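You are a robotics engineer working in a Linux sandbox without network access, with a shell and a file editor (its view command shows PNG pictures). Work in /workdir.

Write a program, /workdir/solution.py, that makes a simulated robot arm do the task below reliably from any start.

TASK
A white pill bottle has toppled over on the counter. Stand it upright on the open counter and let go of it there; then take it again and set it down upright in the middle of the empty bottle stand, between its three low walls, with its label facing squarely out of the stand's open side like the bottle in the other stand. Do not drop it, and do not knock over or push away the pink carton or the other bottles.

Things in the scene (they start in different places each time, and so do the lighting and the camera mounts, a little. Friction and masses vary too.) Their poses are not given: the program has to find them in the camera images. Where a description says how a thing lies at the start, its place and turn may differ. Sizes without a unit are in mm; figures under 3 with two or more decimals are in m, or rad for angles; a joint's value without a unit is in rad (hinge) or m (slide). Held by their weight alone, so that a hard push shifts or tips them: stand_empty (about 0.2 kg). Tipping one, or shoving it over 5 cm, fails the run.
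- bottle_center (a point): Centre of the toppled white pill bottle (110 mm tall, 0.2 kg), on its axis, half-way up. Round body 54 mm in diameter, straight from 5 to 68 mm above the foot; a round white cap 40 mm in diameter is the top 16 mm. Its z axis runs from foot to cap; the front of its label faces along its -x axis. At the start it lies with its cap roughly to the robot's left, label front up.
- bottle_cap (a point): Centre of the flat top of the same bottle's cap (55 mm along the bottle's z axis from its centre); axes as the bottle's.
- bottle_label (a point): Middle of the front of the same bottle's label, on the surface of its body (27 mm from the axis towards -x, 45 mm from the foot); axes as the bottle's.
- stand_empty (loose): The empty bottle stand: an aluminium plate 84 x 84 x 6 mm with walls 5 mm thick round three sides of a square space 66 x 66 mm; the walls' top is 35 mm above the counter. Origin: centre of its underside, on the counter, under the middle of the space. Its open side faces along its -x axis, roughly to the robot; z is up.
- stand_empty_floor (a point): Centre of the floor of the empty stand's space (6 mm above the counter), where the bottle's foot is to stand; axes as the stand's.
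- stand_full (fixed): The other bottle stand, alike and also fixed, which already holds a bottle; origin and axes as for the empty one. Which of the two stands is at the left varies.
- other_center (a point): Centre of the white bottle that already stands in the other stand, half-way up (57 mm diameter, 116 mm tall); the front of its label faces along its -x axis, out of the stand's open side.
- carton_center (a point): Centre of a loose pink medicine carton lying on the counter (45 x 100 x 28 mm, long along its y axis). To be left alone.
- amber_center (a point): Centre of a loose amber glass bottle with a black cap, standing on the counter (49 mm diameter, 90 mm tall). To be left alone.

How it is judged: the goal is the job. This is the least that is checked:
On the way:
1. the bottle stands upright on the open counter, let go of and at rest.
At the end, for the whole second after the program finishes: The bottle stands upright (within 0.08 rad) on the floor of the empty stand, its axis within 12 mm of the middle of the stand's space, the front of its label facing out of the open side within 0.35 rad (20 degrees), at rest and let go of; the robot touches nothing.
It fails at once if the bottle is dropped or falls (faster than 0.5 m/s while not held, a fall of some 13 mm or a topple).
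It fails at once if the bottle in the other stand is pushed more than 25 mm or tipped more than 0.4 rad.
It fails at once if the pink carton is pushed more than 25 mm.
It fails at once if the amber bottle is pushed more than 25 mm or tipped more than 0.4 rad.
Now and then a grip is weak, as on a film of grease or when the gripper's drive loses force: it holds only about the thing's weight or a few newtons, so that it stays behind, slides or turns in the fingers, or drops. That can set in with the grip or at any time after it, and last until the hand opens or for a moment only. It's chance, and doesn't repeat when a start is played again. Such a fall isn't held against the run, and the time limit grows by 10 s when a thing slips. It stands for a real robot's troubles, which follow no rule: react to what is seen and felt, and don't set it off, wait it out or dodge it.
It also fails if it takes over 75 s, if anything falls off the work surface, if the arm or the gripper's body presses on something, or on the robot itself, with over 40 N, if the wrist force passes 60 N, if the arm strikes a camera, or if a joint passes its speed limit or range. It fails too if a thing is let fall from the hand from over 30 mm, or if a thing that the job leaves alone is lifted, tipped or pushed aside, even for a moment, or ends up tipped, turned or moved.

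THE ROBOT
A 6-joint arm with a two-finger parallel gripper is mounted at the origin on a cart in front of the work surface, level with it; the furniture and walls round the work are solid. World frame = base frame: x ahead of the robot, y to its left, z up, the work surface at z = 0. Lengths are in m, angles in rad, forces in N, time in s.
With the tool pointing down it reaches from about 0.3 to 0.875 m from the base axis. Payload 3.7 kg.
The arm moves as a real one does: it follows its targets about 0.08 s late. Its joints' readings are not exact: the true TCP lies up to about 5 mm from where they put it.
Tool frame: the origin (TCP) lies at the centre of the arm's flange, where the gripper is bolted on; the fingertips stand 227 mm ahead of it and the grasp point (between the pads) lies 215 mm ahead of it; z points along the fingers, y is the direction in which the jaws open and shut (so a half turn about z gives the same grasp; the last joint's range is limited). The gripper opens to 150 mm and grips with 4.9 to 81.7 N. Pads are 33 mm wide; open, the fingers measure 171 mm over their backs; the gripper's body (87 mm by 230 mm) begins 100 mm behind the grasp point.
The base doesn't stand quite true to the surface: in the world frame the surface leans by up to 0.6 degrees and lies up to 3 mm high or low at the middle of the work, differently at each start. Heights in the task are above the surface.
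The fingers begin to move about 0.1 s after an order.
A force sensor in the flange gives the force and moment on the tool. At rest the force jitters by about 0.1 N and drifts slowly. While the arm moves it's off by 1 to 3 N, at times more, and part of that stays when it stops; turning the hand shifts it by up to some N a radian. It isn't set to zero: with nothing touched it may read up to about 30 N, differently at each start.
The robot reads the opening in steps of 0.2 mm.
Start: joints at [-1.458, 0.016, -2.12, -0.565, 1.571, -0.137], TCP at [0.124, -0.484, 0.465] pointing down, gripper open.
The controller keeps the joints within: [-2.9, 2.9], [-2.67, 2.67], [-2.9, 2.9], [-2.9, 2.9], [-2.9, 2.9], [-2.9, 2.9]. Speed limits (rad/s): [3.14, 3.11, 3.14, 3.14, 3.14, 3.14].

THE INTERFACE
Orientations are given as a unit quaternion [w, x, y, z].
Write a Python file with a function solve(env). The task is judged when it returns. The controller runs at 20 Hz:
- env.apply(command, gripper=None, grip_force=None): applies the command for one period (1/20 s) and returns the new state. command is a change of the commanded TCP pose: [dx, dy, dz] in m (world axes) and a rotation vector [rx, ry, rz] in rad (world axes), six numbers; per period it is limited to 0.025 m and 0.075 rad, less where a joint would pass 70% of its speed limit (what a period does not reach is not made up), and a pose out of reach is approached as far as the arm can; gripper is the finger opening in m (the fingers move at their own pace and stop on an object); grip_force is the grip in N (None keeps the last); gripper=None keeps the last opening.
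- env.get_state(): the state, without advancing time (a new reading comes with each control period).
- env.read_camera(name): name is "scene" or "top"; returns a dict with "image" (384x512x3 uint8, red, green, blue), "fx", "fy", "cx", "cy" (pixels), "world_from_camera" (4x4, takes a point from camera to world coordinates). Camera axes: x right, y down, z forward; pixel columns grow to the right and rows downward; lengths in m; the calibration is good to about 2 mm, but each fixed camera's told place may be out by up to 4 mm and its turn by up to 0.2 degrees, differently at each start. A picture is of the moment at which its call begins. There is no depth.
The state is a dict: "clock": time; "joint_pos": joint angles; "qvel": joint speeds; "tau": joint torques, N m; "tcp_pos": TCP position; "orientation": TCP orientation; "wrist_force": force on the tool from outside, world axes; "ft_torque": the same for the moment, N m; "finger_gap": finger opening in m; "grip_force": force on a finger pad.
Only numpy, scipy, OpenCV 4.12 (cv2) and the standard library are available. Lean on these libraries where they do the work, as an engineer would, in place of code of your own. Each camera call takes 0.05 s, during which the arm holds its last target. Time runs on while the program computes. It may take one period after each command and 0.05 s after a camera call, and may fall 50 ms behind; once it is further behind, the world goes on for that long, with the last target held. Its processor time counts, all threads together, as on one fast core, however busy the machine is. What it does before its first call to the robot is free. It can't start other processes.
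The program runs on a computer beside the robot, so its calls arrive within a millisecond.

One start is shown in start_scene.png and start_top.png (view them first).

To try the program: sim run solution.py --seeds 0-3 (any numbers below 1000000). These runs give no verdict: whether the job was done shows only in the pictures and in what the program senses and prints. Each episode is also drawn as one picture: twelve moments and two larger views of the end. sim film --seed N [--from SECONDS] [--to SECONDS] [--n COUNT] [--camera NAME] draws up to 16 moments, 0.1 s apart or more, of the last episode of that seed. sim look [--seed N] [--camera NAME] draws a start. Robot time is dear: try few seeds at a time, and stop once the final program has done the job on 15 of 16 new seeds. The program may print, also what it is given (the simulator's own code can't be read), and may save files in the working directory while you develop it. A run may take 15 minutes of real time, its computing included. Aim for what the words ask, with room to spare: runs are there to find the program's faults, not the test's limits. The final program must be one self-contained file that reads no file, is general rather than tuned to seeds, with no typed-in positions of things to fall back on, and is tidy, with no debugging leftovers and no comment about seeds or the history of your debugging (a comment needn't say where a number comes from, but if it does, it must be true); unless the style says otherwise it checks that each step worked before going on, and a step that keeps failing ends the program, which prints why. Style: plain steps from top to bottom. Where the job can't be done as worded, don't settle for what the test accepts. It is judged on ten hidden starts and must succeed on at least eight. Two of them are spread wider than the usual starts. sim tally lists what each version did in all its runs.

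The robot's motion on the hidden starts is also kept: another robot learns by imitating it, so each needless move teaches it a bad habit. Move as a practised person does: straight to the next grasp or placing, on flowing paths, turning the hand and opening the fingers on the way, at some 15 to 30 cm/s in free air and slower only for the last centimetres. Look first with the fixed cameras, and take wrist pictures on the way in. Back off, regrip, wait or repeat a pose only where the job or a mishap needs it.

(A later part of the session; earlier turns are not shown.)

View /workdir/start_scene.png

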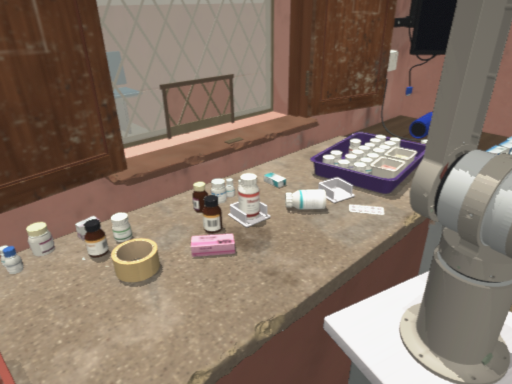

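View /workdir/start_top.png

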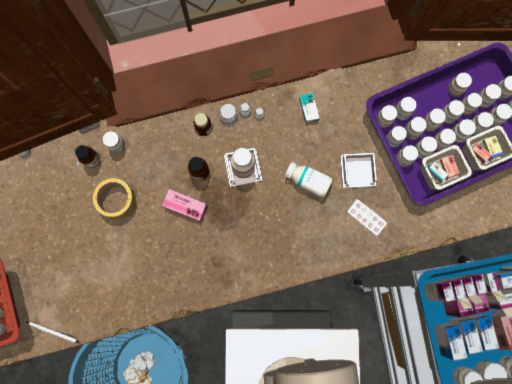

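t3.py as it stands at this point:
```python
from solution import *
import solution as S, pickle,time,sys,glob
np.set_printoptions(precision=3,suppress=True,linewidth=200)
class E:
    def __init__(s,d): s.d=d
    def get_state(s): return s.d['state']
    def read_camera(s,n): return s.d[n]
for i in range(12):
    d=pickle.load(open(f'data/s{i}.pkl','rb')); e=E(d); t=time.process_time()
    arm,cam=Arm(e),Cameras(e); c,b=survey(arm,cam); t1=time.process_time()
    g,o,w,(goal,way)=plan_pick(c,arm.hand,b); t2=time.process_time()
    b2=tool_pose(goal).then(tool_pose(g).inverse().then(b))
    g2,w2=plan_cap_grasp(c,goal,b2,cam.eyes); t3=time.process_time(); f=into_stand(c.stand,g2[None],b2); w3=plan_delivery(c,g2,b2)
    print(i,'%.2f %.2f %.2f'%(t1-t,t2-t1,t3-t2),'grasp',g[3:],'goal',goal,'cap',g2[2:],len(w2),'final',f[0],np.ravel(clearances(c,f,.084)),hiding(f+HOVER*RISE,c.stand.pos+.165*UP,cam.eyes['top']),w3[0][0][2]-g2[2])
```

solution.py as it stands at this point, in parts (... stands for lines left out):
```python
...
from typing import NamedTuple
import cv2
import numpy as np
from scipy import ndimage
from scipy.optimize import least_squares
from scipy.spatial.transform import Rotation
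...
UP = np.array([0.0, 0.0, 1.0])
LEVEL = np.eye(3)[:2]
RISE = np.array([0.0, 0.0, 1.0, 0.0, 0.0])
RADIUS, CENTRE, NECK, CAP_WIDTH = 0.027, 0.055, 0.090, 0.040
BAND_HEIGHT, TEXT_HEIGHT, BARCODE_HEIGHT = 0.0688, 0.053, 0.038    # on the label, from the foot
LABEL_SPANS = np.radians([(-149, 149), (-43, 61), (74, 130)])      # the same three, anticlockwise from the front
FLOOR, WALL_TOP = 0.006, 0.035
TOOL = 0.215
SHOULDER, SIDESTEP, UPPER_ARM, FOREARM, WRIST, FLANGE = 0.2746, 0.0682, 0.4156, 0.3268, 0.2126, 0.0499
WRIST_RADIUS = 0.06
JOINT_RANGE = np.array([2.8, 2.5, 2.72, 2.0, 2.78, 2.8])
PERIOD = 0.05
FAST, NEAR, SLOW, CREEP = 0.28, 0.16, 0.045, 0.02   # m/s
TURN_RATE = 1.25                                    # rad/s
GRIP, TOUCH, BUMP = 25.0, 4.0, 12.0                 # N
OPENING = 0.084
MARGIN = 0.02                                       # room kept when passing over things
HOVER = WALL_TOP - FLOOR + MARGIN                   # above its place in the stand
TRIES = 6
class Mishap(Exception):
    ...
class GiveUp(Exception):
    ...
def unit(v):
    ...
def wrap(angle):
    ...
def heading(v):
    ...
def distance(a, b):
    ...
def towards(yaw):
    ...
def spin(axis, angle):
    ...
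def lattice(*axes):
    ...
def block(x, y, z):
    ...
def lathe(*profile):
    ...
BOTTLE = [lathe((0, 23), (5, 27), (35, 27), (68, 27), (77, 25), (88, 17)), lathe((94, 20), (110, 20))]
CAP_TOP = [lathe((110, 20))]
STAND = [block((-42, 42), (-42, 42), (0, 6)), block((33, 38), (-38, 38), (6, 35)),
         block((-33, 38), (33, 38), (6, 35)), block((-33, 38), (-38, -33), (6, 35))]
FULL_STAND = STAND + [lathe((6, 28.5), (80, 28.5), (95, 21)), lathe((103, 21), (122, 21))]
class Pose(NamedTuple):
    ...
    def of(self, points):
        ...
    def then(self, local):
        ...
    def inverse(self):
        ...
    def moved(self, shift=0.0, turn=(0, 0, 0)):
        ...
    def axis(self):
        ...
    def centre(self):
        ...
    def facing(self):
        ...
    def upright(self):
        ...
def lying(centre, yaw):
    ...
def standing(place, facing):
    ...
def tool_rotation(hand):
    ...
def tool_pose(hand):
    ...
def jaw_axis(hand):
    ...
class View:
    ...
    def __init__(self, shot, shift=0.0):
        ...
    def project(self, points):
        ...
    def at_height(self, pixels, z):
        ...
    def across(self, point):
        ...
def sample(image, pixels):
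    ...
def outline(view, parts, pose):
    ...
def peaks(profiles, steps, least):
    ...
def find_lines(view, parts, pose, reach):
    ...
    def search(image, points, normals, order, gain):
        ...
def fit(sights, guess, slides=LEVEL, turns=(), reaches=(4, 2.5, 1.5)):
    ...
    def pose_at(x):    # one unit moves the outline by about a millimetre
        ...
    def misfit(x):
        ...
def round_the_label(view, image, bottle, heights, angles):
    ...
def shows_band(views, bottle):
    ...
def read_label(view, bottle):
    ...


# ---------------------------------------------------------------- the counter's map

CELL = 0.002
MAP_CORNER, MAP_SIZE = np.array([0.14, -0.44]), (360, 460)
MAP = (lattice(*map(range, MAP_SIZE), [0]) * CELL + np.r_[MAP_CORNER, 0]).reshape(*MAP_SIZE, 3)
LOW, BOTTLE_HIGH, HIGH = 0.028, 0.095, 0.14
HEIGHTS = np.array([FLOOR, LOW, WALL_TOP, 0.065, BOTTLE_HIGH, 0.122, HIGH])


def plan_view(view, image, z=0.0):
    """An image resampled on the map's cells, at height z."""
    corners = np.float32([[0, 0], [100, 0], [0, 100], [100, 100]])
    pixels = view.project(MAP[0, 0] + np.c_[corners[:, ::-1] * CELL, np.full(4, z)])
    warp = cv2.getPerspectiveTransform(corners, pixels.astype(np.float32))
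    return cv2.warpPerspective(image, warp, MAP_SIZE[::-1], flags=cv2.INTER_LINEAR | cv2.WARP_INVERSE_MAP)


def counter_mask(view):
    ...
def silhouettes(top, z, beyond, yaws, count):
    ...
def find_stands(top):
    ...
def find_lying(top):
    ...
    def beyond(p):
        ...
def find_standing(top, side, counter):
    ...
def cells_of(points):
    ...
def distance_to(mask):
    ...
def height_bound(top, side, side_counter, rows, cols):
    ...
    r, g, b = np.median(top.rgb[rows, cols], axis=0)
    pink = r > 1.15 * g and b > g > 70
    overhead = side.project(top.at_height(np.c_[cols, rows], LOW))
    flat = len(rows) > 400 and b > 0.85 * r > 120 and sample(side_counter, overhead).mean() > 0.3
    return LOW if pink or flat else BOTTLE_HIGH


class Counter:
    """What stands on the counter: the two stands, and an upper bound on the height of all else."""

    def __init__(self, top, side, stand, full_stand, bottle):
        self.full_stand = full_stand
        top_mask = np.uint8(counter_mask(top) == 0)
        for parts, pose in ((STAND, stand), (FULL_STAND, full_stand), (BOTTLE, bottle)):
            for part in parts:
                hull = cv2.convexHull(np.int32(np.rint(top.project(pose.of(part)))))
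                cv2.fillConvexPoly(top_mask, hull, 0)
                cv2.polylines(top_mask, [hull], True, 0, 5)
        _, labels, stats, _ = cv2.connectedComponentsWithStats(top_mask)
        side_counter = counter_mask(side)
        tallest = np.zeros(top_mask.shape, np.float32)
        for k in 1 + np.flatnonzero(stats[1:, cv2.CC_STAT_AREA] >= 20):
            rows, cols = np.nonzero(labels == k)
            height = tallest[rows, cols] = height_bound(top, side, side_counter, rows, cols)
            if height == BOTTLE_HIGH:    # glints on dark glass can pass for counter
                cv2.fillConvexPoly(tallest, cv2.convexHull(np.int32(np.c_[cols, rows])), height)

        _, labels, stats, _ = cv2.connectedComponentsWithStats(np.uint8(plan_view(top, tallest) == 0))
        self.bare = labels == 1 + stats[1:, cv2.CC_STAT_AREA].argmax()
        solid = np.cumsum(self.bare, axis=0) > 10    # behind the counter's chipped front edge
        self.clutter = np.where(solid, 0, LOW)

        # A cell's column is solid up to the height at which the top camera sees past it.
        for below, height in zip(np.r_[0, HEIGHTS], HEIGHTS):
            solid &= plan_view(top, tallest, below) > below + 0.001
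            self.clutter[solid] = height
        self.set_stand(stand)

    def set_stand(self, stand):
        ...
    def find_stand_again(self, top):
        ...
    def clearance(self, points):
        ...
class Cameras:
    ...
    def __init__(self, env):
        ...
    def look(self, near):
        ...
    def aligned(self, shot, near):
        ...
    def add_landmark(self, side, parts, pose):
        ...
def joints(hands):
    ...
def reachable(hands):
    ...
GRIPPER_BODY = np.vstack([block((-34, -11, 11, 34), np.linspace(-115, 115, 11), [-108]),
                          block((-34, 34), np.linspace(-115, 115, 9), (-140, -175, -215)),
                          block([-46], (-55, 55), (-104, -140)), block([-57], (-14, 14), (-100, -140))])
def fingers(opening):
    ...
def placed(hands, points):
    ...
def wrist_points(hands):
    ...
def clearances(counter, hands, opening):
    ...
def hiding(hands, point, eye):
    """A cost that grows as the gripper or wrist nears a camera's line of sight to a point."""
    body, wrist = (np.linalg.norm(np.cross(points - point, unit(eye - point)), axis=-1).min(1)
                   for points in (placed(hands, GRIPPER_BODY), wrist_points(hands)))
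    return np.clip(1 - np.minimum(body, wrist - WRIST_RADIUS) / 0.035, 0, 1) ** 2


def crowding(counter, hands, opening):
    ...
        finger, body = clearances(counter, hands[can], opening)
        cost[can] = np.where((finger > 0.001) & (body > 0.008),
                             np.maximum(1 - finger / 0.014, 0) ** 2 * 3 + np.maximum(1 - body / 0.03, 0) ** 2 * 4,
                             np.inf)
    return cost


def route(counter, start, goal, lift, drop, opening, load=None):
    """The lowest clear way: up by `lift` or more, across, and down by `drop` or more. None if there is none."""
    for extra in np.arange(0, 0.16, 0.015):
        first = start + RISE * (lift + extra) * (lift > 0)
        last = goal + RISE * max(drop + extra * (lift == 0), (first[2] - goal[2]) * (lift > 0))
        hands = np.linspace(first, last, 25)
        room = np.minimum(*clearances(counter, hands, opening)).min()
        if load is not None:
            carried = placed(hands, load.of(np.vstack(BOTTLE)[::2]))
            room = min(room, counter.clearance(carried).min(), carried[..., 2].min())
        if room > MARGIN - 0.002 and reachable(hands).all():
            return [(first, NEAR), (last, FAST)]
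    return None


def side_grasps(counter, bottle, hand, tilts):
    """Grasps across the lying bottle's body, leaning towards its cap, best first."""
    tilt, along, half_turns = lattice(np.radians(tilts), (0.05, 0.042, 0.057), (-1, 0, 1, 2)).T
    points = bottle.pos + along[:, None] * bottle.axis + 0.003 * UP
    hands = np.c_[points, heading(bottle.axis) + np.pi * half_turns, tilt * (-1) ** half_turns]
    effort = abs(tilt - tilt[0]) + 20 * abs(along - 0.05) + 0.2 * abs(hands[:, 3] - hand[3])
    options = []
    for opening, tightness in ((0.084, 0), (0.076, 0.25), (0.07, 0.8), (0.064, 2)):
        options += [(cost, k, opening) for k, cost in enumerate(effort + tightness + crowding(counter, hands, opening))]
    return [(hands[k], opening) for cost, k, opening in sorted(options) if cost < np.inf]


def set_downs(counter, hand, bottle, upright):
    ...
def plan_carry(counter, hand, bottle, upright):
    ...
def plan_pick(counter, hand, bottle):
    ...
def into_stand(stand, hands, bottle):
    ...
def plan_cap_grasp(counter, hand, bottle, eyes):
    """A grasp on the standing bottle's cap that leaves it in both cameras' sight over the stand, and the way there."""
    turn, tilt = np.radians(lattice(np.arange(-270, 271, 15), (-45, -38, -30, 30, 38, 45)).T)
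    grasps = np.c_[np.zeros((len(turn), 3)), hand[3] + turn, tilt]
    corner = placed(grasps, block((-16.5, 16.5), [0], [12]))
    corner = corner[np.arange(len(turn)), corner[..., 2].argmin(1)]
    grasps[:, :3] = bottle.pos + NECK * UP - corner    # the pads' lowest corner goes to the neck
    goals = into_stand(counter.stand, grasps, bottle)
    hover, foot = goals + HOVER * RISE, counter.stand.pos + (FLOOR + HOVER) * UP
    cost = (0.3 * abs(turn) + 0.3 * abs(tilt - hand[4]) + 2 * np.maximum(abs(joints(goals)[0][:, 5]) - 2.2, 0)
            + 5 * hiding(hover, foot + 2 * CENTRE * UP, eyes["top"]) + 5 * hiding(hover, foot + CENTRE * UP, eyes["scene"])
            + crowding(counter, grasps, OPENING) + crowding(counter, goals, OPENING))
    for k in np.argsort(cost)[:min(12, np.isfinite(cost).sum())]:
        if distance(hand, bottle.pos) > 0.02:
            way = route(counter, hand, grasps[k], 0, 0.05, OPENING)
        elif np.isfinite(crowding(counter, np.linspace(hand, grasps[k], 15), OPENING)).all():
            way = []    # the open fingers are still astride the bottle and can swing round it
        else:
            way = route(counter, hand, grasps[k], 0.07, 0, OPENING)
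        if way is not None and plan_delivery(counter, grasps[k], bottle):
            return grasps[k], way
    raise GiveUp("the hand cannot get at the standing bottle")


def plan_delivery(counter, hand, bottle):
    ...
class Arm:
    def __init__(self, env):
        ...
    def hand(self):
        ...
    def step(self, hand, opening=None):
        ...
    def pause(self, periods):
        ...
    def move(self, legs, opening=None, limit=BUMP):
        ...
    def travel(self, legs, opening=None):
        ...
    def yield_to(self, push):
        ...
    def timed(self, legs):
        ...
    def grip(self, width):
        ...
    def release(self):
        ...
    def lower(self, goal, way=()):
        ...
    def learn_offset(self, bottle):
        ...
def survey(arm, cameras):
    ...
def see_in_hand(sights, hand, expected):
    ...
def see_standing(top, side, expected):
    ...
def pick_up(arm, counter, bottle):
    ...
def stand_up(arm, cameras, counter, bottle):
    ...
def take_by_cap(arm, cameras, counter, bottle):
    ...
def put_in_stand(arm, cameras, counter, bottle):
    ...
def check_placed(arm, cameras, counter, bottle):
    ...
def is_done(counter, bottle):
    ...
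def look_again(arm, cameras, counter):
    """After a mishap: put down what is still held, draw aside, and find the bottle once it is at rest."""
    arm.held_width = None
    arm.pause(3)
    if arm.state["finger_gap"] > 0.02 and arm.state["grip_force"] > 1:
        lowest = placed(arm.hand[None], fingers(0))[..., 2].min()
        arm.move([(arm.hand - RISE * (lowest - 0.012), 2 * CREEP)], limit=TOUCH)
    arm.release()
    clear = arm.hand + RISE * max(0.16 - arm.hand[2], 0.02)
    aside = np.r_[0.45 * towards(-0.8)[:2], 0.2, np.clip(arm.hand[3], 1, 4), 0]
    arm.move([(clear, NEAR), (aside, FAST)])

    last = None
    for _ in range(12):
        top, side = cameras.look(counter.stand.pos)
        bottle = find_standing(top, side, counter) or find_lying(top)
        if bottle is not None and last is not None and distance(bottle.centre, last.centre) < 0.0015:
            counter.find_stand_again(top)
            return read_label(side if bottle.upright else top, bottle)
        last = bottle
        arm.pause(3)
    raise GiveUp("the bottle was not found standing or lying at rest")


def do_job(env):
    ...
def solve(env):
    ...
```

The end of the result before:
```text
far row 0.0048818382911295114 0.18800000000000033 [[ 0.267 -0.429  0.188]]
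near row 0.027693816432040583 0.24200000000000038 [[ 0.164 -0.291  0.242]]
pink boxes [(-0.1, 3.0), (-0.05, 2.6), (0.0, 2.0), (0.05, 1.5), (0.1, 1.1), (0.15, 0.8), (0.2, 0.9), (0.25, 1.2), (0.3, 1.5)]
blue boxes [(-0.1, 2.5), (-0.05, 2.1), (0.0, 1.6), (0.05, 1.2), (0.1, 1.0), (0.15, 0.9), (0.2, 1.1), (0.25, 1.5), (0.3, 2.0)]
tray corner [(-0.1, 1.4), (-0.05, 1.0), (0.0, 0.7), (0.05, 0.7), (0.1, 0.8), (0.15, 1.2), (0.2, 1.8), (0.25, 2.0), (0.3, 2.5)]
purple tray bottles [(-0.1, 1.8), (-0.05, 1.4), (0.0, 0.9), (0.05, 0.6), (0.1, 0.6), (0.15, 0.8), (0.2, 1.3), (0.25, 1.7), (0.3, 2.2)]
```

```bash
cd /workdir; python3 - <<'E'
exec(open('/workdir/ed.py').read())
rep("LOW, BOTTLE_HIGH, HIGH = 0.028, 0.095, 0.14\nHEIGHTS = np.array([FLOOR, LOW, WALL_TOP, 0.065, BOTTLE_HIGH, 0.122, HIGH])",
"LOW, BOTTLE_HIGH, HIGH, TROLLEY_HIGH = 0.028, 0.095, 0.14, 0.2    # bounds on the clutter's heights\nHEIGHTS = np.array([FLOOR, LOW, WALL_TOP, 0.065, BOTTLE_HIGH, 0.122, HIGH, TROLLEY_HIGH])")
rep("    return cv2.warpPerspective(image, warp, MAP_SIZE[::-1], flags=cv2.INTER_LINEAR | cv2.WARP_INVERSE_MAP)",
"    return cv2.warpPerspective(image, warp, MAP_SIZE[::-1], flags=cv2.INTER_LINEAR | cv2.WARP_INVERSE_MAP,\n                               borderMode=cv2.BORDER_REPLICATE)")
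rep("self.clutter = np.where(solid, 0, LOW)","self.clutter = TROLLEY_HIGH * (~solid & trolley_cells(top))")
rep("class Counter:",'''def trolley_cells(top):
    """The cells under the blue tray of boxes on the trolley beside the robot."""
    r, g, b = cv2.split(top.rgb)
    blue = cv2.morphologyEx(np.uint8((b > 2 * r + 20) & (g > 2 * r + 10)), cv2.MORPH_OPEN, np.ones((3, 3)))
    tray = np.zeros_like(blue)
    for contour in cv2.findContours(cv2.dilate(blue, np.ones((11, 11))), cv2.RETR_EXTERNAL, cv2.CHAIN_APPROX_SIMPLE)[0]:
        cv2.fillConvexPoly(tray, cv2.convexHull(contour), 1)
    return (plan_view(top, tray) | plan_view(top, tray, TROLLEY_HIGH)) > 0


class Counter:''')
sub("def route(","def side_grasps",'''def is_clear(counter, knots, opening, margin, load=None):
    """Whether the hand, and the bottle if it is held, keep this margin along straight legs through the knots."""
    hands = np.vstack([np.linspace(a, b, 14) for a, b in zip(knots, knots[1:])])
    if not reachable(hands).all() or np.min(clearances(counter, hands, opening)) < margin:
        return False
    if load is None:
        return True
    carried = placed(hands, load.of(np.vstack(BOTTLE)[::2]))
    return min(counter.clearance(carried).min(), carried[..., 2].min()) >= margin


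def route(counter, start, goal, lift, drop, opening, load=None):
    """The shortest clear way: straight up by `lift` or more, across, to `drop` or more above the goal.

    Returns (hand pose, speed) legs, or None.
    """
    aside = np.r_[towards(heading(goal - start) + np.pi / 2), 0, 0]
    ways = []
    for extra, arch, bulge in lattice((0, 0.015, 0.035, 0.06, 0.09, 0.13), (0, 0.03, 0.07), (0, -0.04, 0.04, -0.08, 0.08)):
        first = start + RISE * (lift + extra) * (lift > 0)
        last = goal + RISE * (drop + extra) * (drop > 0)
        ways.append(np.array([start, first, (first + last) / 2 + arch * RISE + bulge * aside, last, goal]))
    for knots in sorted(ways, key=lambda knots: np.linalg.norm(np.diff(knots[:, :3], axis=0), axis=1).sum()):
        if is_clear(counter, knots[1:4], opening, MARGIN - 0.002, load):
            return list(zip(knots[1:4], (NEAR, FAST, FAST)))
    return None


def swing_round(counter, start, goal):
    """A way to a new grasp for open fingers that stay astride the standing bottle, or None."""
    for rise, straighten in ((0.5, 0), (1, 0), (1, 0.4), (1.3, 0.7)):
        middle = (start + goal) / 2
        middle[2], middle[4] = start[2] + rise * (goal[2] - start[2]), (1 - straighten) * middle[4]
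        if is_clear(counter, [0.9 * start + 0.1 * middle, middle, goal], OPENING, 0.014):
            return [(middle, NEAR)]
    return None


''')
sub("        if distance(hand, bottle.pos) > 0.02:","        if way is not None and",'''        if distance(hand, bottle.pos) > 0.02:
            way = route(counter, hand, grasps[k], 0, 0.05, OPENING)
        else:
            way = swing_round(counter, hand, grasps[k]) or route(counter, hand, grasps[k], 0.09, 0.03, OPENING)
''')
rep("if way is not None and plan_delivery","if way and plan_delivery")
rep('''    clear = arm.hand + RISE * max(0.16 - arm.hand[2], 0.02)
    aside = np.r_[0.45 * towards(-0.8)[:2], 0.2, np.clip(arm.hand[3], 1, 4), 0]
''','''    clear = arm.hand + RISE * max(0.19 - arm.hand[2], 0.02)
    aside = np.r_[0.47 * towards(-0.7)[:2], TROLLEY_HIGH + 0.06, np.clip(arm.hand[3], 1, 4), 0]
''')
rep("/ 0.035, 0, 1) ** 2","/ 0.03, 0, 1) ** 2")
save()
E
cat >> t3.py <<'E'
    print('     in',[np.round(k[0][:3],3).tolist() for k in w],'carry',[np.round(k[0][:3],3).tolist() for k in way],'swing',w2[0][0][2:],'deliver',[np.round(k[0][:3],3).tolist() for k in w3[:3]])
    h=(c.gaps==0)@np.diff(np.r_[0,HEIGHTS])
    im=cv2.applyColorMap(np.uint8(np.clip(h/.2,0,1)*255),cv2.COLORMAP_JET); im[(h==0)]=plan_view(View(d['top']),d['top']['image'])[...,::-1][h==0]
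    for hh,col in((g,(0,255,0)),(goal,(255,0,255)),(f[0],(0,255,255))):
        for p in cells_of(placed(hh[None],np.vstack([GRIPPER_BODY[:44],fingers(o)]))[0]): cv2.circle(im,(int(p[1]),int(p[0])),1,col,-1)
    cv2.polylines(im,[np.int32([cells_of(k)[::-1] for k in [arm.hand]+[k[0] for k in w+way+w3]])],False,(255,255,255),1)
    tiles.append(im[::-1,::-1])
cv2.imwrite('p.png',np.vstack([np.hstack(tiles[r*4:r*4+4]) for r in range(3)]))
E
sed -i 's/^for i in range(12):/tiles=[]\nfor i in range(12):/' t3.py; OMP_NUM_THREADS=1 OPENBLAS_NUM_THREADS=1 python3 t3.py
```

View /workdir/p.png

```text
0 0.44 0.07 0.02 grasp [1.319 0.785] goal [ 0.463 -0.059  0.05   1.319 -0.785] cap [ 0.11   2.628 -0.785] 1 final [ 0.565  0.034  0.116  1.237 -0.785] [0.056 0.047] [0.012] 0.05500000000000002
     in [[0.126, -0.482, 0.25], [0.293, -0.268, 0.253], [0.46, -0.054, 0.115]] carry [[0.46, -0.054, 0.075], [0.461, -0.057, 0.075], [0.463, -0.059, 0.075]] swing [ 0.11   1.973 -0.785] deliver [[0.461, -0.054, 0.165], [0.513, -0.01, 0.165], [0.565, 0.034, 0.165]]
1 0.40 0.07 0.02 grasp [1.887 0.785] goal [ 0.441  0.037  0.05   1.887 -0.785] cap [ 0.11   3.458 -0.785] 1 final [ 0.584  0.05   0.116  1.29  -0.785] [0.042 0.059] [0.013] 0.05500000000000002
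     in [[0.123, -0.484, 0.25], [0.354, -0.276, 0.275], [0.451, 0.019, 0.16]] carry [[0.451, 0.019, 0.075], [0.446, 0.028, 0.075], [0.441, 0.037, 0.075]] swing [ 0.08   2.672 -0.785] deliver [[0.437, 0.039, 0.165], [0.51, 0.045, 0.165], [0.584, 0.05, 0.165]]
2 0.41 0.06 0.02 grasp [1.778 0.785] goal [ 0.477  0.085  0.05   1.778 -0.785] cap [ 0.11   3.61  -0.785] 1 final [ 0.597  0.069  0.116  1.357 -0.785] [0.028 0.079] [0.013] 0.05500000000000002
     in [[0.126, -0.485, 0.25], [0.339, -0.222, 0.245], [0.486, 0.084, 0.1]] carry [[0.486, 0.084, 0.075], [0.481, 0.084, 0.075], [0.477, 0.085, 0.075]] swing [ 0.08   2.694 -0.785] deliver [[0.473, 0.087, 0.165], [0.535, 0.078, 0.165], [0.597, 0.069, 0.165]]
3 0.41 0.07 0.03 grasp [1.469 0.785] goal [ 0.463 -0.047  0.05   1.207 -0.785] cap [ 0.11   3.04  -0.785] 1 final [ 0.589  0.078  0.116  1.447 -0.785] [0.03  0.073] [0.003] 0.05500000000000002
     in [[0.123, -0.487, 0.25], [0.292, -0.267, 0.253], [0.462, -0.048, 0.115]] carry [[0.462, -0.048, 0.075], [0.462, -0.047, 0.075], [0.463, -0.047, 0.075]] swing [ 0.128  2.124 -0.236] deliver [[0.461, -0.044, 0.165], [0.525, 0.017, 0.165], [0.589, 0.078, 0.165]]
4 0.42 0.07 0.02 grasp [1.53  0.785] goal [ 0.452  0.049  0.05   1.53  -0.785] cap [ 0.11   3.624 -0.785] 1 final [ 0.576  0.133  0.116  1.657 -0.785] [0.026 0.059] [0.001] 0.05499999999999999
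     in [[0.12, -0.484, 0.25], [0.315, -0.293, 0.262], [0.446, -0.054, 0.135]] carry [[0.446, -0.054, 0.075], [0.449, -0.003, 0.075], [0.452, 0.049, 0.075]] swing [ 0.08   2.577 -0.785] deliver [[0.449, 0.051, 0.165], [0.513, 0.092, 0.165], [0.576, 0.133, 0.165]]
5 0.38 0.05 0.03 grasp [1.356 0.785] goal [ 0.417  0.097  0.05   1.88  -0.785] cap [ 0.11   3.189 -0.785] 1 final [ 0.509 -0.176  0.116  0.769 -0.785] [0.022 0.028] [0.] 0.05500000000000001
     in [[0.122, -0.485, 0.25], [0.283, -0.211, 0.245], [0.445, 0.063, 0.1]] carry [[0.445, 0.063, 0.075], [0.431, 0.08, 0.075], [0.417, 0.097, 0.075]] swing [ 0.08   2.534 -0.785] deliver [[0.413, 0.1, 0.165], [0.423, -0.051, 0.165], [0.509, -0.176, 0.165]]
6 0.38 0.07 0.02 grasp [1.89  0.785] goal [ 0.416  0.085  0.05   1.628 -0.785] cap [ 0.11   2.937 -0.785] 1 final [ 0.5   -0.081  0.116  1.026 -0.785] [0.061 0.045] [0.001] 0.05500000000000002
     in [[0.121, -0.485, 0.25], [0.305, -0.212, 0.29], [0.418, 0.098, 0.19]] carry [[0.418, 0.098, 0.075], [0.417, 0.091, 0.075], [0.416, 0.085, 0.075]] swing [ 0.11   2.282 -0.785] deliver [[0.413, 0.089, 0.165], [0.457, 0.004, 0.165], [0.5, -0.081, 0.165]]
7 0.38 0.05 0.02 grasp [1.385 0.698] goal [ 0.451  0.085  0.05   1.385 -0.873] cap [ 0.11   2.956 -0.785] 1 final [ 0.578  0.061  0.116  1.555 -0.785] [0.045 0.071] [0.] 0.05500000000000001
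     in [[0.125, -0.484, 0.25], [0.286, -0.196, 0.245], [0.447, 0.092, 0.1]] carry [[0.447, 0.092, 0.075], [0.449, 0.089, 0.075], [0.451, 0.085, 0.075]] swing [ 0.08   2.171 -0.829] deliver [[0.449, 0.089, 0.165], [0.513, 0.075, 0.165], [0.578, 0.061, 0.165]]
8 0.37 0.06 0.02 grasp [2.119 0.175] goal [ 0.355  0.109  0.042  1.334 -1.396] cap [ 0.11   2.643 -0.785] 1 final [ 0.581 -0.139  0.116  0.992 -0.785] [0.027 0.028] [0.] 0.05500000000000006
     in [[0.121, -0.485, 0.25], [0.313, -0.248, 0.245], [0.504, -0.01, 0.1]] carry [[0.504, -0.01, 0.075], [0.43, 0.05, 0.071], [0.355, 0.109, 0.067]] swing [ 0.11   1.988 -1.091] deliver [[0.353, 0.114, 0.165], [0.467, -0.013, 0.165], [0.581, -0.139, 0.165]]
9 0.41 0.09 0.03 grasp [1.922 0.785] goal [ 0.405  0.097  0.05   1.922 -0.785] cap [ 0.11   2.708 -0.785] 1 final [ 0.525 -0.177  0.116  0.803 -0.785] [0.019 0.028] [0.] 0.05500000000000002
     in [[0.125, -0.484, 0.25], [0.313, -0.229, 0.29], [0.431, 0.065, 0.19]] carry [[0.431, 0.065, 0.075], [0.418, 0.081, 0.075], [0.405, 0.097, 0.075]] swing [ 0.08   2.315 -0.785] deliver [[0.401, 0.101, 0.165], [0.427, -0.054, 0.165], [0.525, -0.177, 0.165]]
10 0.42 0.06 0.02 grasp [1.388 0.349] goal [ 0.369  0.097  0.05   1.911 -1.222] cap [ 0.11   3.744 -0.785] 1 final [ 0.492  0.138  0.116  1.82  -0.785] [0.044 0.085] [0.004] 0.05499999999999999
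     in [[0.123, -0.483, 0.25], [0.333, -0.238, 0.245], [0.544, 0.008, 0.1]] carry [[0.544, 0.008, 0.075], [0.457, 0.053, 0.075], [0.369, 0.097, 0.075]] swing [ 0.08   2.828 -1.004] deliver [[0.365, 0.098, 0.165], [0.429, 0.118, 0.165], [0.492, 0.138, 0.165]]
11 0.39 0.07 0.03 grasp [1.152 0.175] goal [ 0.392  0.133  0.042  1.413 -1.396] cap [ 0.11   2.984 -0.785] 1 final [ 0.553 -0.054  0.116  1.141 -0.785] [0.061 0.044] [0.] 0.05500000000000005
     in [[0.124, -0.486, 0.25], [0.278, -0.233, 0.245], [0.431, 0.02, 0.1]] carry [[0.431, 0.02, 0.075], [0.449, 0.09, 0.101], [0.392, 0.133, 0.067]] swing [ 0.131  2.199 -0.327] deliver [[0.389, 0.136, 0.165], [0.471, 0.041, 0.165], [0.553, -0.054, 0.165]]
```

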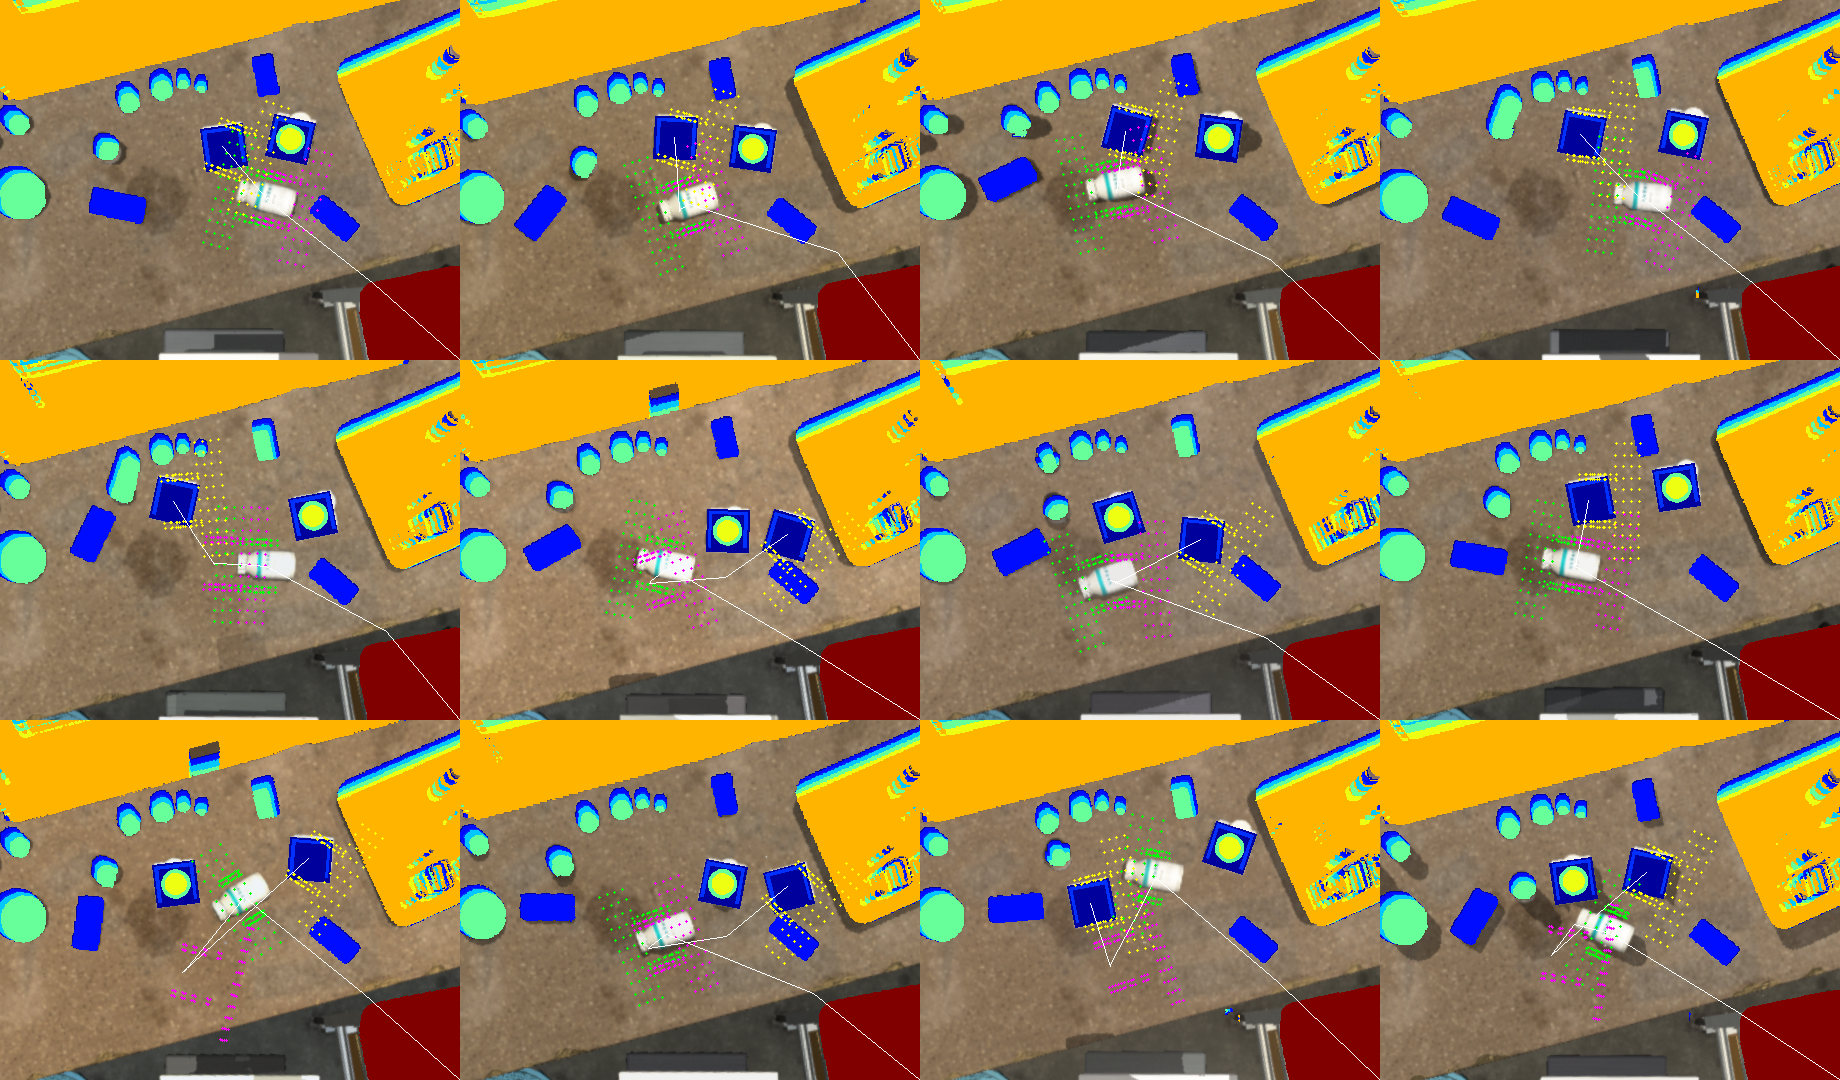

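```bash
cd /workdir; rm logs/*; cat solution.py wrap_tail.py > dev.py; sim run dev.py --seeds 0,5,11 || sim run dev.py --seeds 0
```

```text
seed 0: ran (15.87 s, 0.32 s of it while the program computed)
  peaks (forces smoothed over 0.04 s; joint_speed as a share of its limit): {'wrist_N': 7.83, 'joint_speed': 0.46}
  printed:
          label turned 0.288
     0.42 survey pos [ 0.4492 -0.1033  0.027 ] axis [0.2484 0.9687 0.    ] facing -0.251 STAND pos [0.5643 0.0308 0.    ] axis [0. 0. 1.] facing -3.004
     3.97 grip gap 0.0524 force 25.0 hand [ 0.4616 -0.0548  0.03    1.3198  0.7854]
     5.97 see_in_hand pos [ 0.4651 -0.0623  0.0275] axis [0.0041 0.0159 0.9999] facing -1.534
     7.02 lower short by 1.0 mm hand [ 0.4633 -0.059   0.0489  1.3198 -0.7854]
          offset [5.074  1.7495 0.    ]
     7.42 stand_up pos [ 0.4648 -0.0609  0.    ] axis [0. 0. 1.] facing -1.534
     9.72 grip gap 0.0398 force 24.8 hand [ 0.4617 -0.0601  0.1102  2.8906 -0.7854]
     9.72 take_by_cap None
    11.87 see_in_hand pos [0.5645 0.0271 0.0533] axis [0.0007 0.0044 1.    ] facing -3.004
          label turned -0.052
    13.37 lower short by -0.7 mm hand [ 0.5642  0.0371  0.1171  1.4727 -0.7854]
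    13.72 put_in_stand pos [0.5643 0.0308 0.006 ] axis [0. 0. 1.] facing -3.004
          label turned -0.026
    14.57 check_placed pos [0.5697 0.0299 0.006 ] axis [0. 0. 1.] facing -3.030
          vs stand: d [ 5.383  -0.8386  6.    ] yaw -0.026
    The bottle stands in the stand, label out.
    end 14.57 shares [0.69, 0.95, 0.71, 0.68, 0.74, 0.72, 0.98, 0.53]
    /workdir/logs/1799220253_1725.pkl
seed 5: ran (17.28 s, 0.63 s of it while the program computed)
  peaks (forces smoothed over 0.04 s; joint_speed as a share of its limit): {'wrist_N': 10.38, 'joint_speed': 0.53}
  printed:
          label turned 0.340
     0.41 survey pos [0.4365 0.0135 0.027 ] axis [0.2053 0.9787 0.    ] facing -0.207 STAND pos [ 0.5071 -0.1783 -0.    ] axis [0. 0. 1.] facing 2.863
     4.21 grip gap 0.0524 force 25.0 hand [0.4467 0.0625 0.03   1.364  0.7854]
     6.26 see_in_hand pos [0.4426 0.1126 0.0262] axis [-0.0006  0.0102  0.9999] facing -1.175
     7.31 lower short by 1.4 mm hand [ 0.4409  0.1089  0.0504  1.6258 -0.7854]
          offset [-0.0537 -1.0006  0.    ]
     7.71 stand_up pos [ 0.4416  0.1142 -0.    ] axis [0. 0. 1.] facing -1.175
     9.76 grip gap 0.0395 force 25.0 hand [ 0.4385  0.1149  0.1102  2.9348 -0.7854]
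     9.76 take_by_cap None
    12.98 see_in_hand pos [ 0.5058 -0.1796  0.0532] axis [0.0063 0.0052 1.    ] facing 2.863
          label turned -0.105
    14.68 lower short by -3.9 mm hand [ 0.5107 -0.1757  0.1141  0.7946 -0.7854]
    15.08 put_in_stand pos [ 0.5071 -0.1783  0.006 ] axis [0. 0. 1.] facing 2.863
          label turned 0.052
    15.93 check_placed pos [ 0.5099 -0.1797  0.006 ] axis [0. 0. 1.] facing 2.915
          vs stand: d [ 2.7628 -1.4204  6.    ] yaw 0.052
    The bottle stands in the stand, label out.
    end 15.93 shares [0.66, 1.0, 0.44, 0.28, 0.14, 0.21, 0.26, 0.23, 0.25, 0.15, 0.25, 0.16, 0.15, 0.17, 0.13, 0.32, 0.25, 0.28, 0.45, 0.45]
    /workdir/logs/1799220252_1724.pkl
seed 11: ran (18.41 s, 0.36 s of it while the program computed)
  peaks (forces smoothed over 0.04 s; joint_speed as a share of its limit): {'wrist_N': 17.27, 'joint_speed': 0.54}
  printed:
          label turned 0.288
     0.41 survey pos [ 0.4159 -0.0191  0.027 ] axis [0.4057 0.914  0.    ] facing -0.418 STAND pos [ 0.5519 -0.0565  0.    ] axis [0. 0. 1.] facing 2.921
     4.11 grip gap 0.0524 force 25.0 hand [0.4329 0.0193 0.03   1.1531 0.1745]
     7.11 see_in_hand pos [0.388  0.1388 0.0309] axis [0.0041 0.0258 0.9997] facing -1.439
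     8.31 lower short by -0.6 mm hand [ 0.3917  0.1329  0.0361  1.4149 -1.3963]
          offset [-4.4    -0.4146  0.    ]
     8.71 stand_up pos [0.3878 0.1409 0.    ] axis [0. 0. 1.] facing -1.439
    11.81 grip gap 0.0393 force 24.9 hand [ 0.3846  0.1414  0.1102  2.9857 -0.7854]
    11.81 take_by_cap None
    14.31 see_in_hand pos [ 0.5509 -0.057   0.0516] axis [0.0049 0.0088 0.9999] facing 2.921
          label turned 0.000
    15.86 lower short by -1.7 mm hand [ 0.5544 -0.0541  0.1179  1.0625 -0.7854]
    16.26 put_in_stand pos [ 0.5519 -0.0565  0.006 ] axis [0. 0. 1.] facing 2.921
          label turned 0.000
    17.11 check_placed pos [ 0.5557 -0.0572  0.006 ] axis [0. 0. 1.] facing 2.921
          vs stand: d [ 3.782  -0.7161  6.    ] yaw 0.000
    The bottle stands in the stand, label out.
    end 17.11 shares [0.82, 0.77, 0.71, 0.71, 0.7, 0.8, 0.9, 0.82]
    /workdir/logs/1799220258_1727.pkl
seed 0 drawn, picture: /workdir/pics/film_18_0.png
seed 5 drawn, picture: /workdir/pics/film_18_5.png
seed 11 drawn, picture: /workdir/pics/film_18_11.png
3 run
```

```bash
cd /workdir; cat > trk_tail.py <<'E'

def _HOOK(s,g,f):
    if getattr(s,'stage','') in ('see_in_hand','check_placed') and len(getattr(s,'grips',[]))==2 and len(s.log)%4==0: s.read_camera('top'); s.read_camera('scene')
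    return g,f
E
cat solution.py wrap_tail.py trk_tail.py > dev2.py; sim run dev2.py --seeds 0 | tail -12
cat > t10.py <<'E'
from solution import *
import pickle,glob
np.set_printoptions(precision=1,suppress=True,linewidth=170)
log,pics=pickle.load(open(sorted(glob.glob('logs/*'))[-1],'rb'))
top0=View(pics[1][2]); st,_=find_stands(top0); T=[]
for s,n,r in pics[6:]:
    g=s['tcp_pos']+Rotation.from_quat(s['orientation'],scalar_first=True).apply([0,0,.215])
    v=View(r)
    if n=='top':
        z=max(g[2]-.111,.006) if s['finger_gap']<.05 else .006
        k,sh=fit([(v,CAP_TOP)],standing(st.pos+z*UP,0)); s2,h2=fit([(v,STAND)],st,turns=UP)
        print('%.2f'%s['clock'],(g-st.pos)*1000,'gap %.1f'%(s['finger_gap']*1000),'cap',(k.pos-st.pos)*1000,round(sh,2),'stand',(s2.pos-st.pos)*1000,s['wrist_force'])
    o=v.project(st.pos+.07*UP).astype(int)-40; T.append(cv2.resize(r['image'][o[1]:o[1]+80,o[0]:o[0]+80],None,fx=4,fy=4,interpolation=cv2.INTER_CUBIC))
T=T[:24]
while len(T)%6: T.append(T[0]*0)
cv2.imwrite('p.png',np.vstack([np.hstack(T[i:i+6]) for i in range(0,len(T),6)])[...,::-1])
E
python3 t10.py
```

View /workdir/p.png

```text
    11.84 see_in_hand pos [0.5644 0.0251 0.0536] axis [0.0012 0.0079 1.    ] facing -3.004
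          label turned -0.157
    14.14 lower short by -0.4 mm hand [ 0.5635  0.0385  0.1172  1.5774 -0.7854]
    14.54 put_in_stand pos [0.5643 0.0308 0.006 ] axis [0. 0. 1.] facing -3.004
          label turned 0.000
    15.79 check_placed pos [0.5622 0.0333 0.006 ] axis [0. 0. 1.] facing -3.004
          vs stand: d [-2.1104  2.5309  6.    ] yaw 0.000
    The bottle stands in the stand, label out.
    end 15.79 shares [0.68, 0.93, 0.7, 0.67, 0.77, 0.78, 0.93, 0.58]
    /workdir/logs/1799220332_1792.pkl
seed 0 drawn, picture: /workdir/pics/film_19_0.png
1 run
11.84 [ -4.7   0.2 165.8] gap 39.3 cap [-0.1 -4.6 54.8] 0.77 stand [ 0.  -0.1  0. ] [ 3.9  2.3 -6.2]
11.94 [ -4.5   0.5 165.8] gap 39.3 cap [ 0.8 -4.6 54.8] 0.74 stand [-0.  -0.1  0. ] [ 4.3  2.9 -6.3]
12.24 [ -5.6   3.  161. ] gap 39.3 cap [ 0.1 -2.8 50. ] 0.67 stand [-0.1 -0.2  0. ] [ 3.2  3.6 -6.7]
12.54 [ -4.7   5.4 151.5] gap 39.3 cap [ 0.5  0.6 40.5] 0.79 stand [-0.  -0.2  0. ] [ 4.4  3.4 -5.6]
12.84 [ -6.2   5.9 141.5] gap 39.3 cap [ 0.5  1.1 30.5] 0.79 stand [ 0.  -0.2  0. ] [ 3.5  3.  -5.7]
13.14 [ -6.    5.8 132.4] gap 39.3 cap [ 0.3  0.9 21.4] 0.79 stand [ 0.  -0.2  0. ] [ 3.7  2.5 -5.9]
13.44 [ -6.    5.9 124.4] gap 39.3 cap [ 0.5  0.9 13.4] 0.74 stand [ 0.1 -0.1  0. ] [ 2.3  4.  -6. ]
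13.74 [ -6.    5.8 119.7] gap 39.3 cap [0.2 0.8 8.7] 0.71 stand [ 0.1 -0.1 -0. ] [ 3.7  3.  -5.9]
14.04 [ -4.9   6.3 116.8] gap 39.3 cap [0.5 1.2 6. ] 0.69 stand [ 0.1 -0.1  0. ] [0.6 3.4 5.9]
14.34 [ -6.    6.1 116.6] gap 50.3 cap [-0.7  2.4  6. ] 0.79 stand [ 0.1 -0.1  0. ] [ 2.8  3.1 -3.9]
14.64 [ -6.    6.  117.2] gap 83.7 cap [-2.2  2.5  6. ] 0.9 stand [-0.  0.  0.] [ 3.   2.7 -4.4]
14.94 [ -6.7   3.2 125.5] gap 84.1 cap [-2.2  2.4  6. ] 0.9 stand [ 0. -0.  0.] [ 2.5  3.  -4.7]
15.24 [ -6.   -8.5 152.7] gap 84.1 cap [-2.   2.5  6. ] 0.9 stand [ 0.1  0.  -0. ] [ 3.5  3.3 -3.8]
15.54 [ -5.6 -16.2 171. ] gap 84.1 cap [-2.   2.5  6. ] 0.9 stand [ 0. -0. -0.] [ 3.2  2.2 -3.6]
15.79 [ -6.1 -16.8 172.4] gap 84.1 cap [-2.2  2.5  6. ] 0.9 stand [ 0. -0. -0.] [ 4.3  3.6 -4.5]
```

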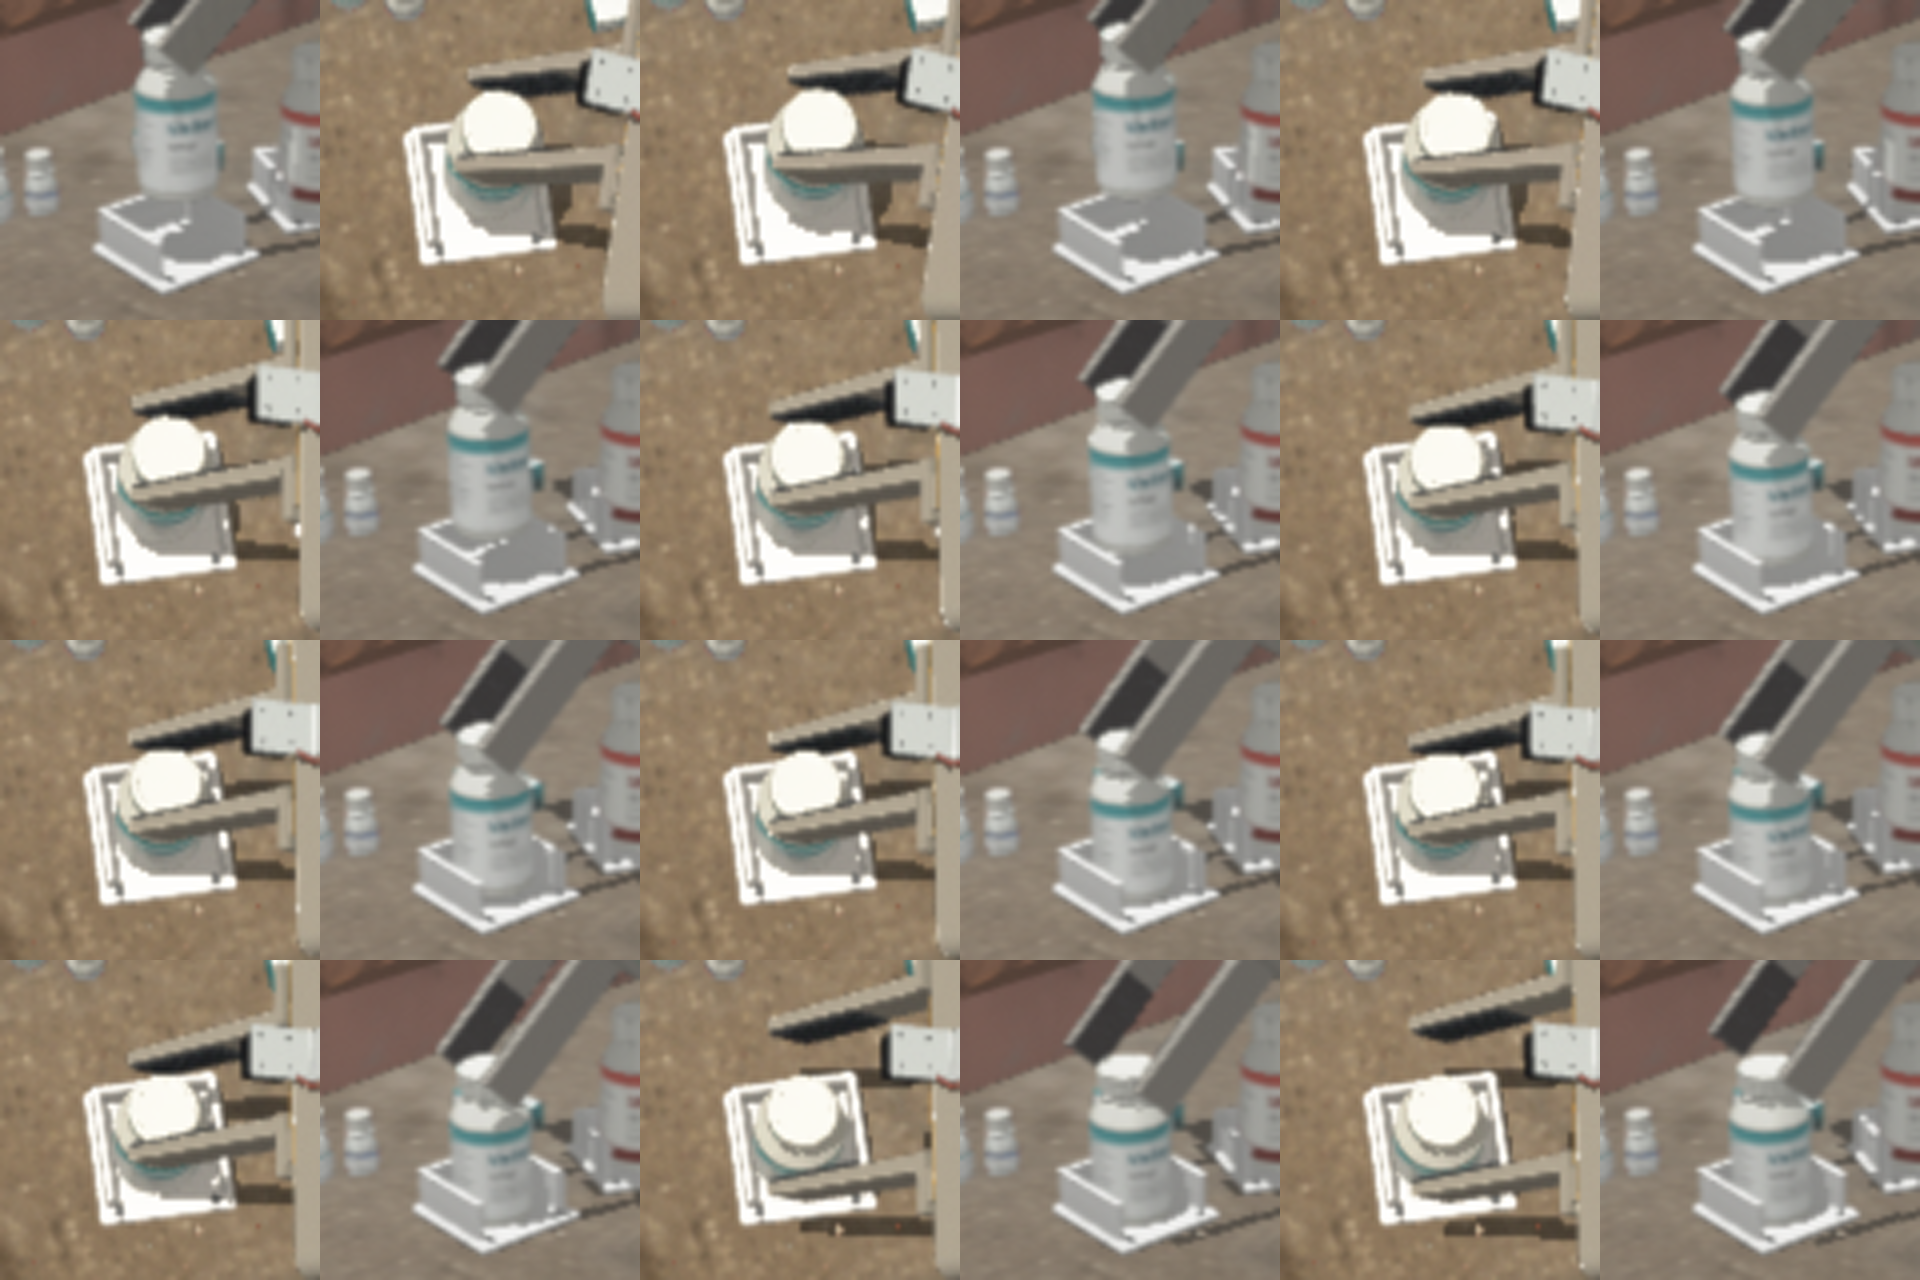

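```bash
cd /workdir; cat > t11.py <<'E'
from solution import *
import pickle,glob
np.set_printoptions(precision=1,suppress=True,linewidth=190)
class E:
    def __init__(s,p): s.d={'scene':p[0][2],'top':p[1][2],'state':p[0][0]}
    def get_state(s): return s.d['state']
    def read_camera(s,n): return s.d[n]
for f in sorted(glob.glob('logs/*')):
    log,pics=pickle.load(open(f,'rb')); e=E(pics); arm,cam=Arm(e),Cameras(e); c,b=survey(arm,cam); st=c.stand
    fin=fit([(View(pics[-1][2]),CAP_TOP)],standing(st.pos+FLOOR*UP,0))[0]
    last=[s for s,_,_ in log if 0.035<s['finger_gap']<.041][-1]
    G=lambda s:s['tcp_pos']+Rotation.from_quat(s['orientation'],scalar_first=True).apply([0,0,.215])
    print(f,'final',(fin.pos-st.pos)*1000)
    for k in ([6] if len(pics)<14 else [6,8,10,12,14]):
        P=dict((n,r) for _,n,r in pics[k:k+2]); top=View(P['top']); side=cam.aligned(P['scene'],st.pos)
        mv=G(last)-G(pics[k+1][0]); g=standing(st.pos+(FLOOR-mv[2])*UP,0)
        cap,_=fit([(top,CAP_TOP)],g); truth=((cap.pos+mv)-fin.pos)[:2]/.11
        ac=side.across(st.pos); dp=np.cross(ac,UP)
        s1,h1=fit([(side,BOTTLE)],cap,[ac,UP],dp)
        t1,h2=fit([(top,CAP_TOP),(top,BOTTLE)],cap,LEVEL,LEVEL)
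        j,h3=fit([(top,CAP_TOP),(top,BOTTLE),(side,BOTTLE)],cap,np.eye(3),LEVEL)
        j2,h4=fit([(top,CAP_TOP),(side,BOTTLE)],cap,np.eye(3),LEVEL)
        print('   tilt mrad truth',truth*1000,'lat %.0f scene lat %.0f (%.2f)'%(truth@ac[:2]*1000,s1.axis@ac*1000,h1),'top',t1.axis[:2]*1000,round(h2,2),'joint',j.axis[:2]*1000,'j2',j2.axis[:2]*1000,'scene-top lateral at cap %.1f'%((s1.of(.11*UP)-cap.of(.11*UP))@ac*1000))
E
python3 t11.py
```

```text
logs/1799220252_1724.pkl final [ 2.8 -1.5  6. ]
   tilt mrad truth [-24.5  28.5] lat 5 scene lat 4 (0.36) top [ 274.5 -177.2] 0.59 joint [-91.1  84.4] j2 [-104.4  101.3] scene-top lateral at cap -0.3
logs/1799220253_1725.pkl final [ 5.4 -0.9  6. ]
   tilt mrad truth [-52.6  20.8] lat -7 scene lat -0 (0.69) top [ 35.3 -66.9] 0.6 joint [-37.7  18.5] j2 [-120.2   63.2] scene-top lateral at cap -0.0
logs/1799220258_1727.pkl final [ 3.8 -0.7  6. ]
   tilt mrad truth [-30.1  16.7] lat -3 scene lat 15 (0.69) top [60.8 20.1] 0.48 joint [-102.1   79.6] j2 [-106.2   80.8] scene-top lateral at cap 0.6
logs/1799220332_1792.pkl final [-2.2  2.5  6. ]
   tilt mrad truth [ 12.3 -11.4] lat -4 scene lat 2 (0.67) top [ 43.4 -78.6] 0.59 joint [-45.3  28.4] j2 [-58.8  40.5] scene-top lateral at cap -0.3
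   tilt mrad truth [ 19.8 -15.1] lat -4 scene lat 2 (0.69) top [ 48.1 -77. ] 0.58 joint [-39.5  12.4] j2 [-67.8  30.5] scene-top lateral at cap 0.6
   tilt mrad truth [  9.8 -21. ] lat -14 scene lat 4 (0.73) top [ 17.5 -61.1] 0.51 joint [-71.5  22.5] j2 [-68.2  27.9] scene-top lateral at cap 1.1
   tilt mrad truth [ 26.4 -14.7] lat -0 scene lat 4 (0.71) top [ 67.4 -74.6] 0.56 joint [ 28.3 -21. ] j2 [-63.1  33. ] scene-top lateral at cap 0.3
   tilt mrad truth [ 40.  -13.7] lat 7 scene lat 12 (0.64) top [ 63.6 -83.9] 0.59 joint [ 46.1 -20.8] j2 [-65.   43.3] scene-top lateral at cap 0.1
```

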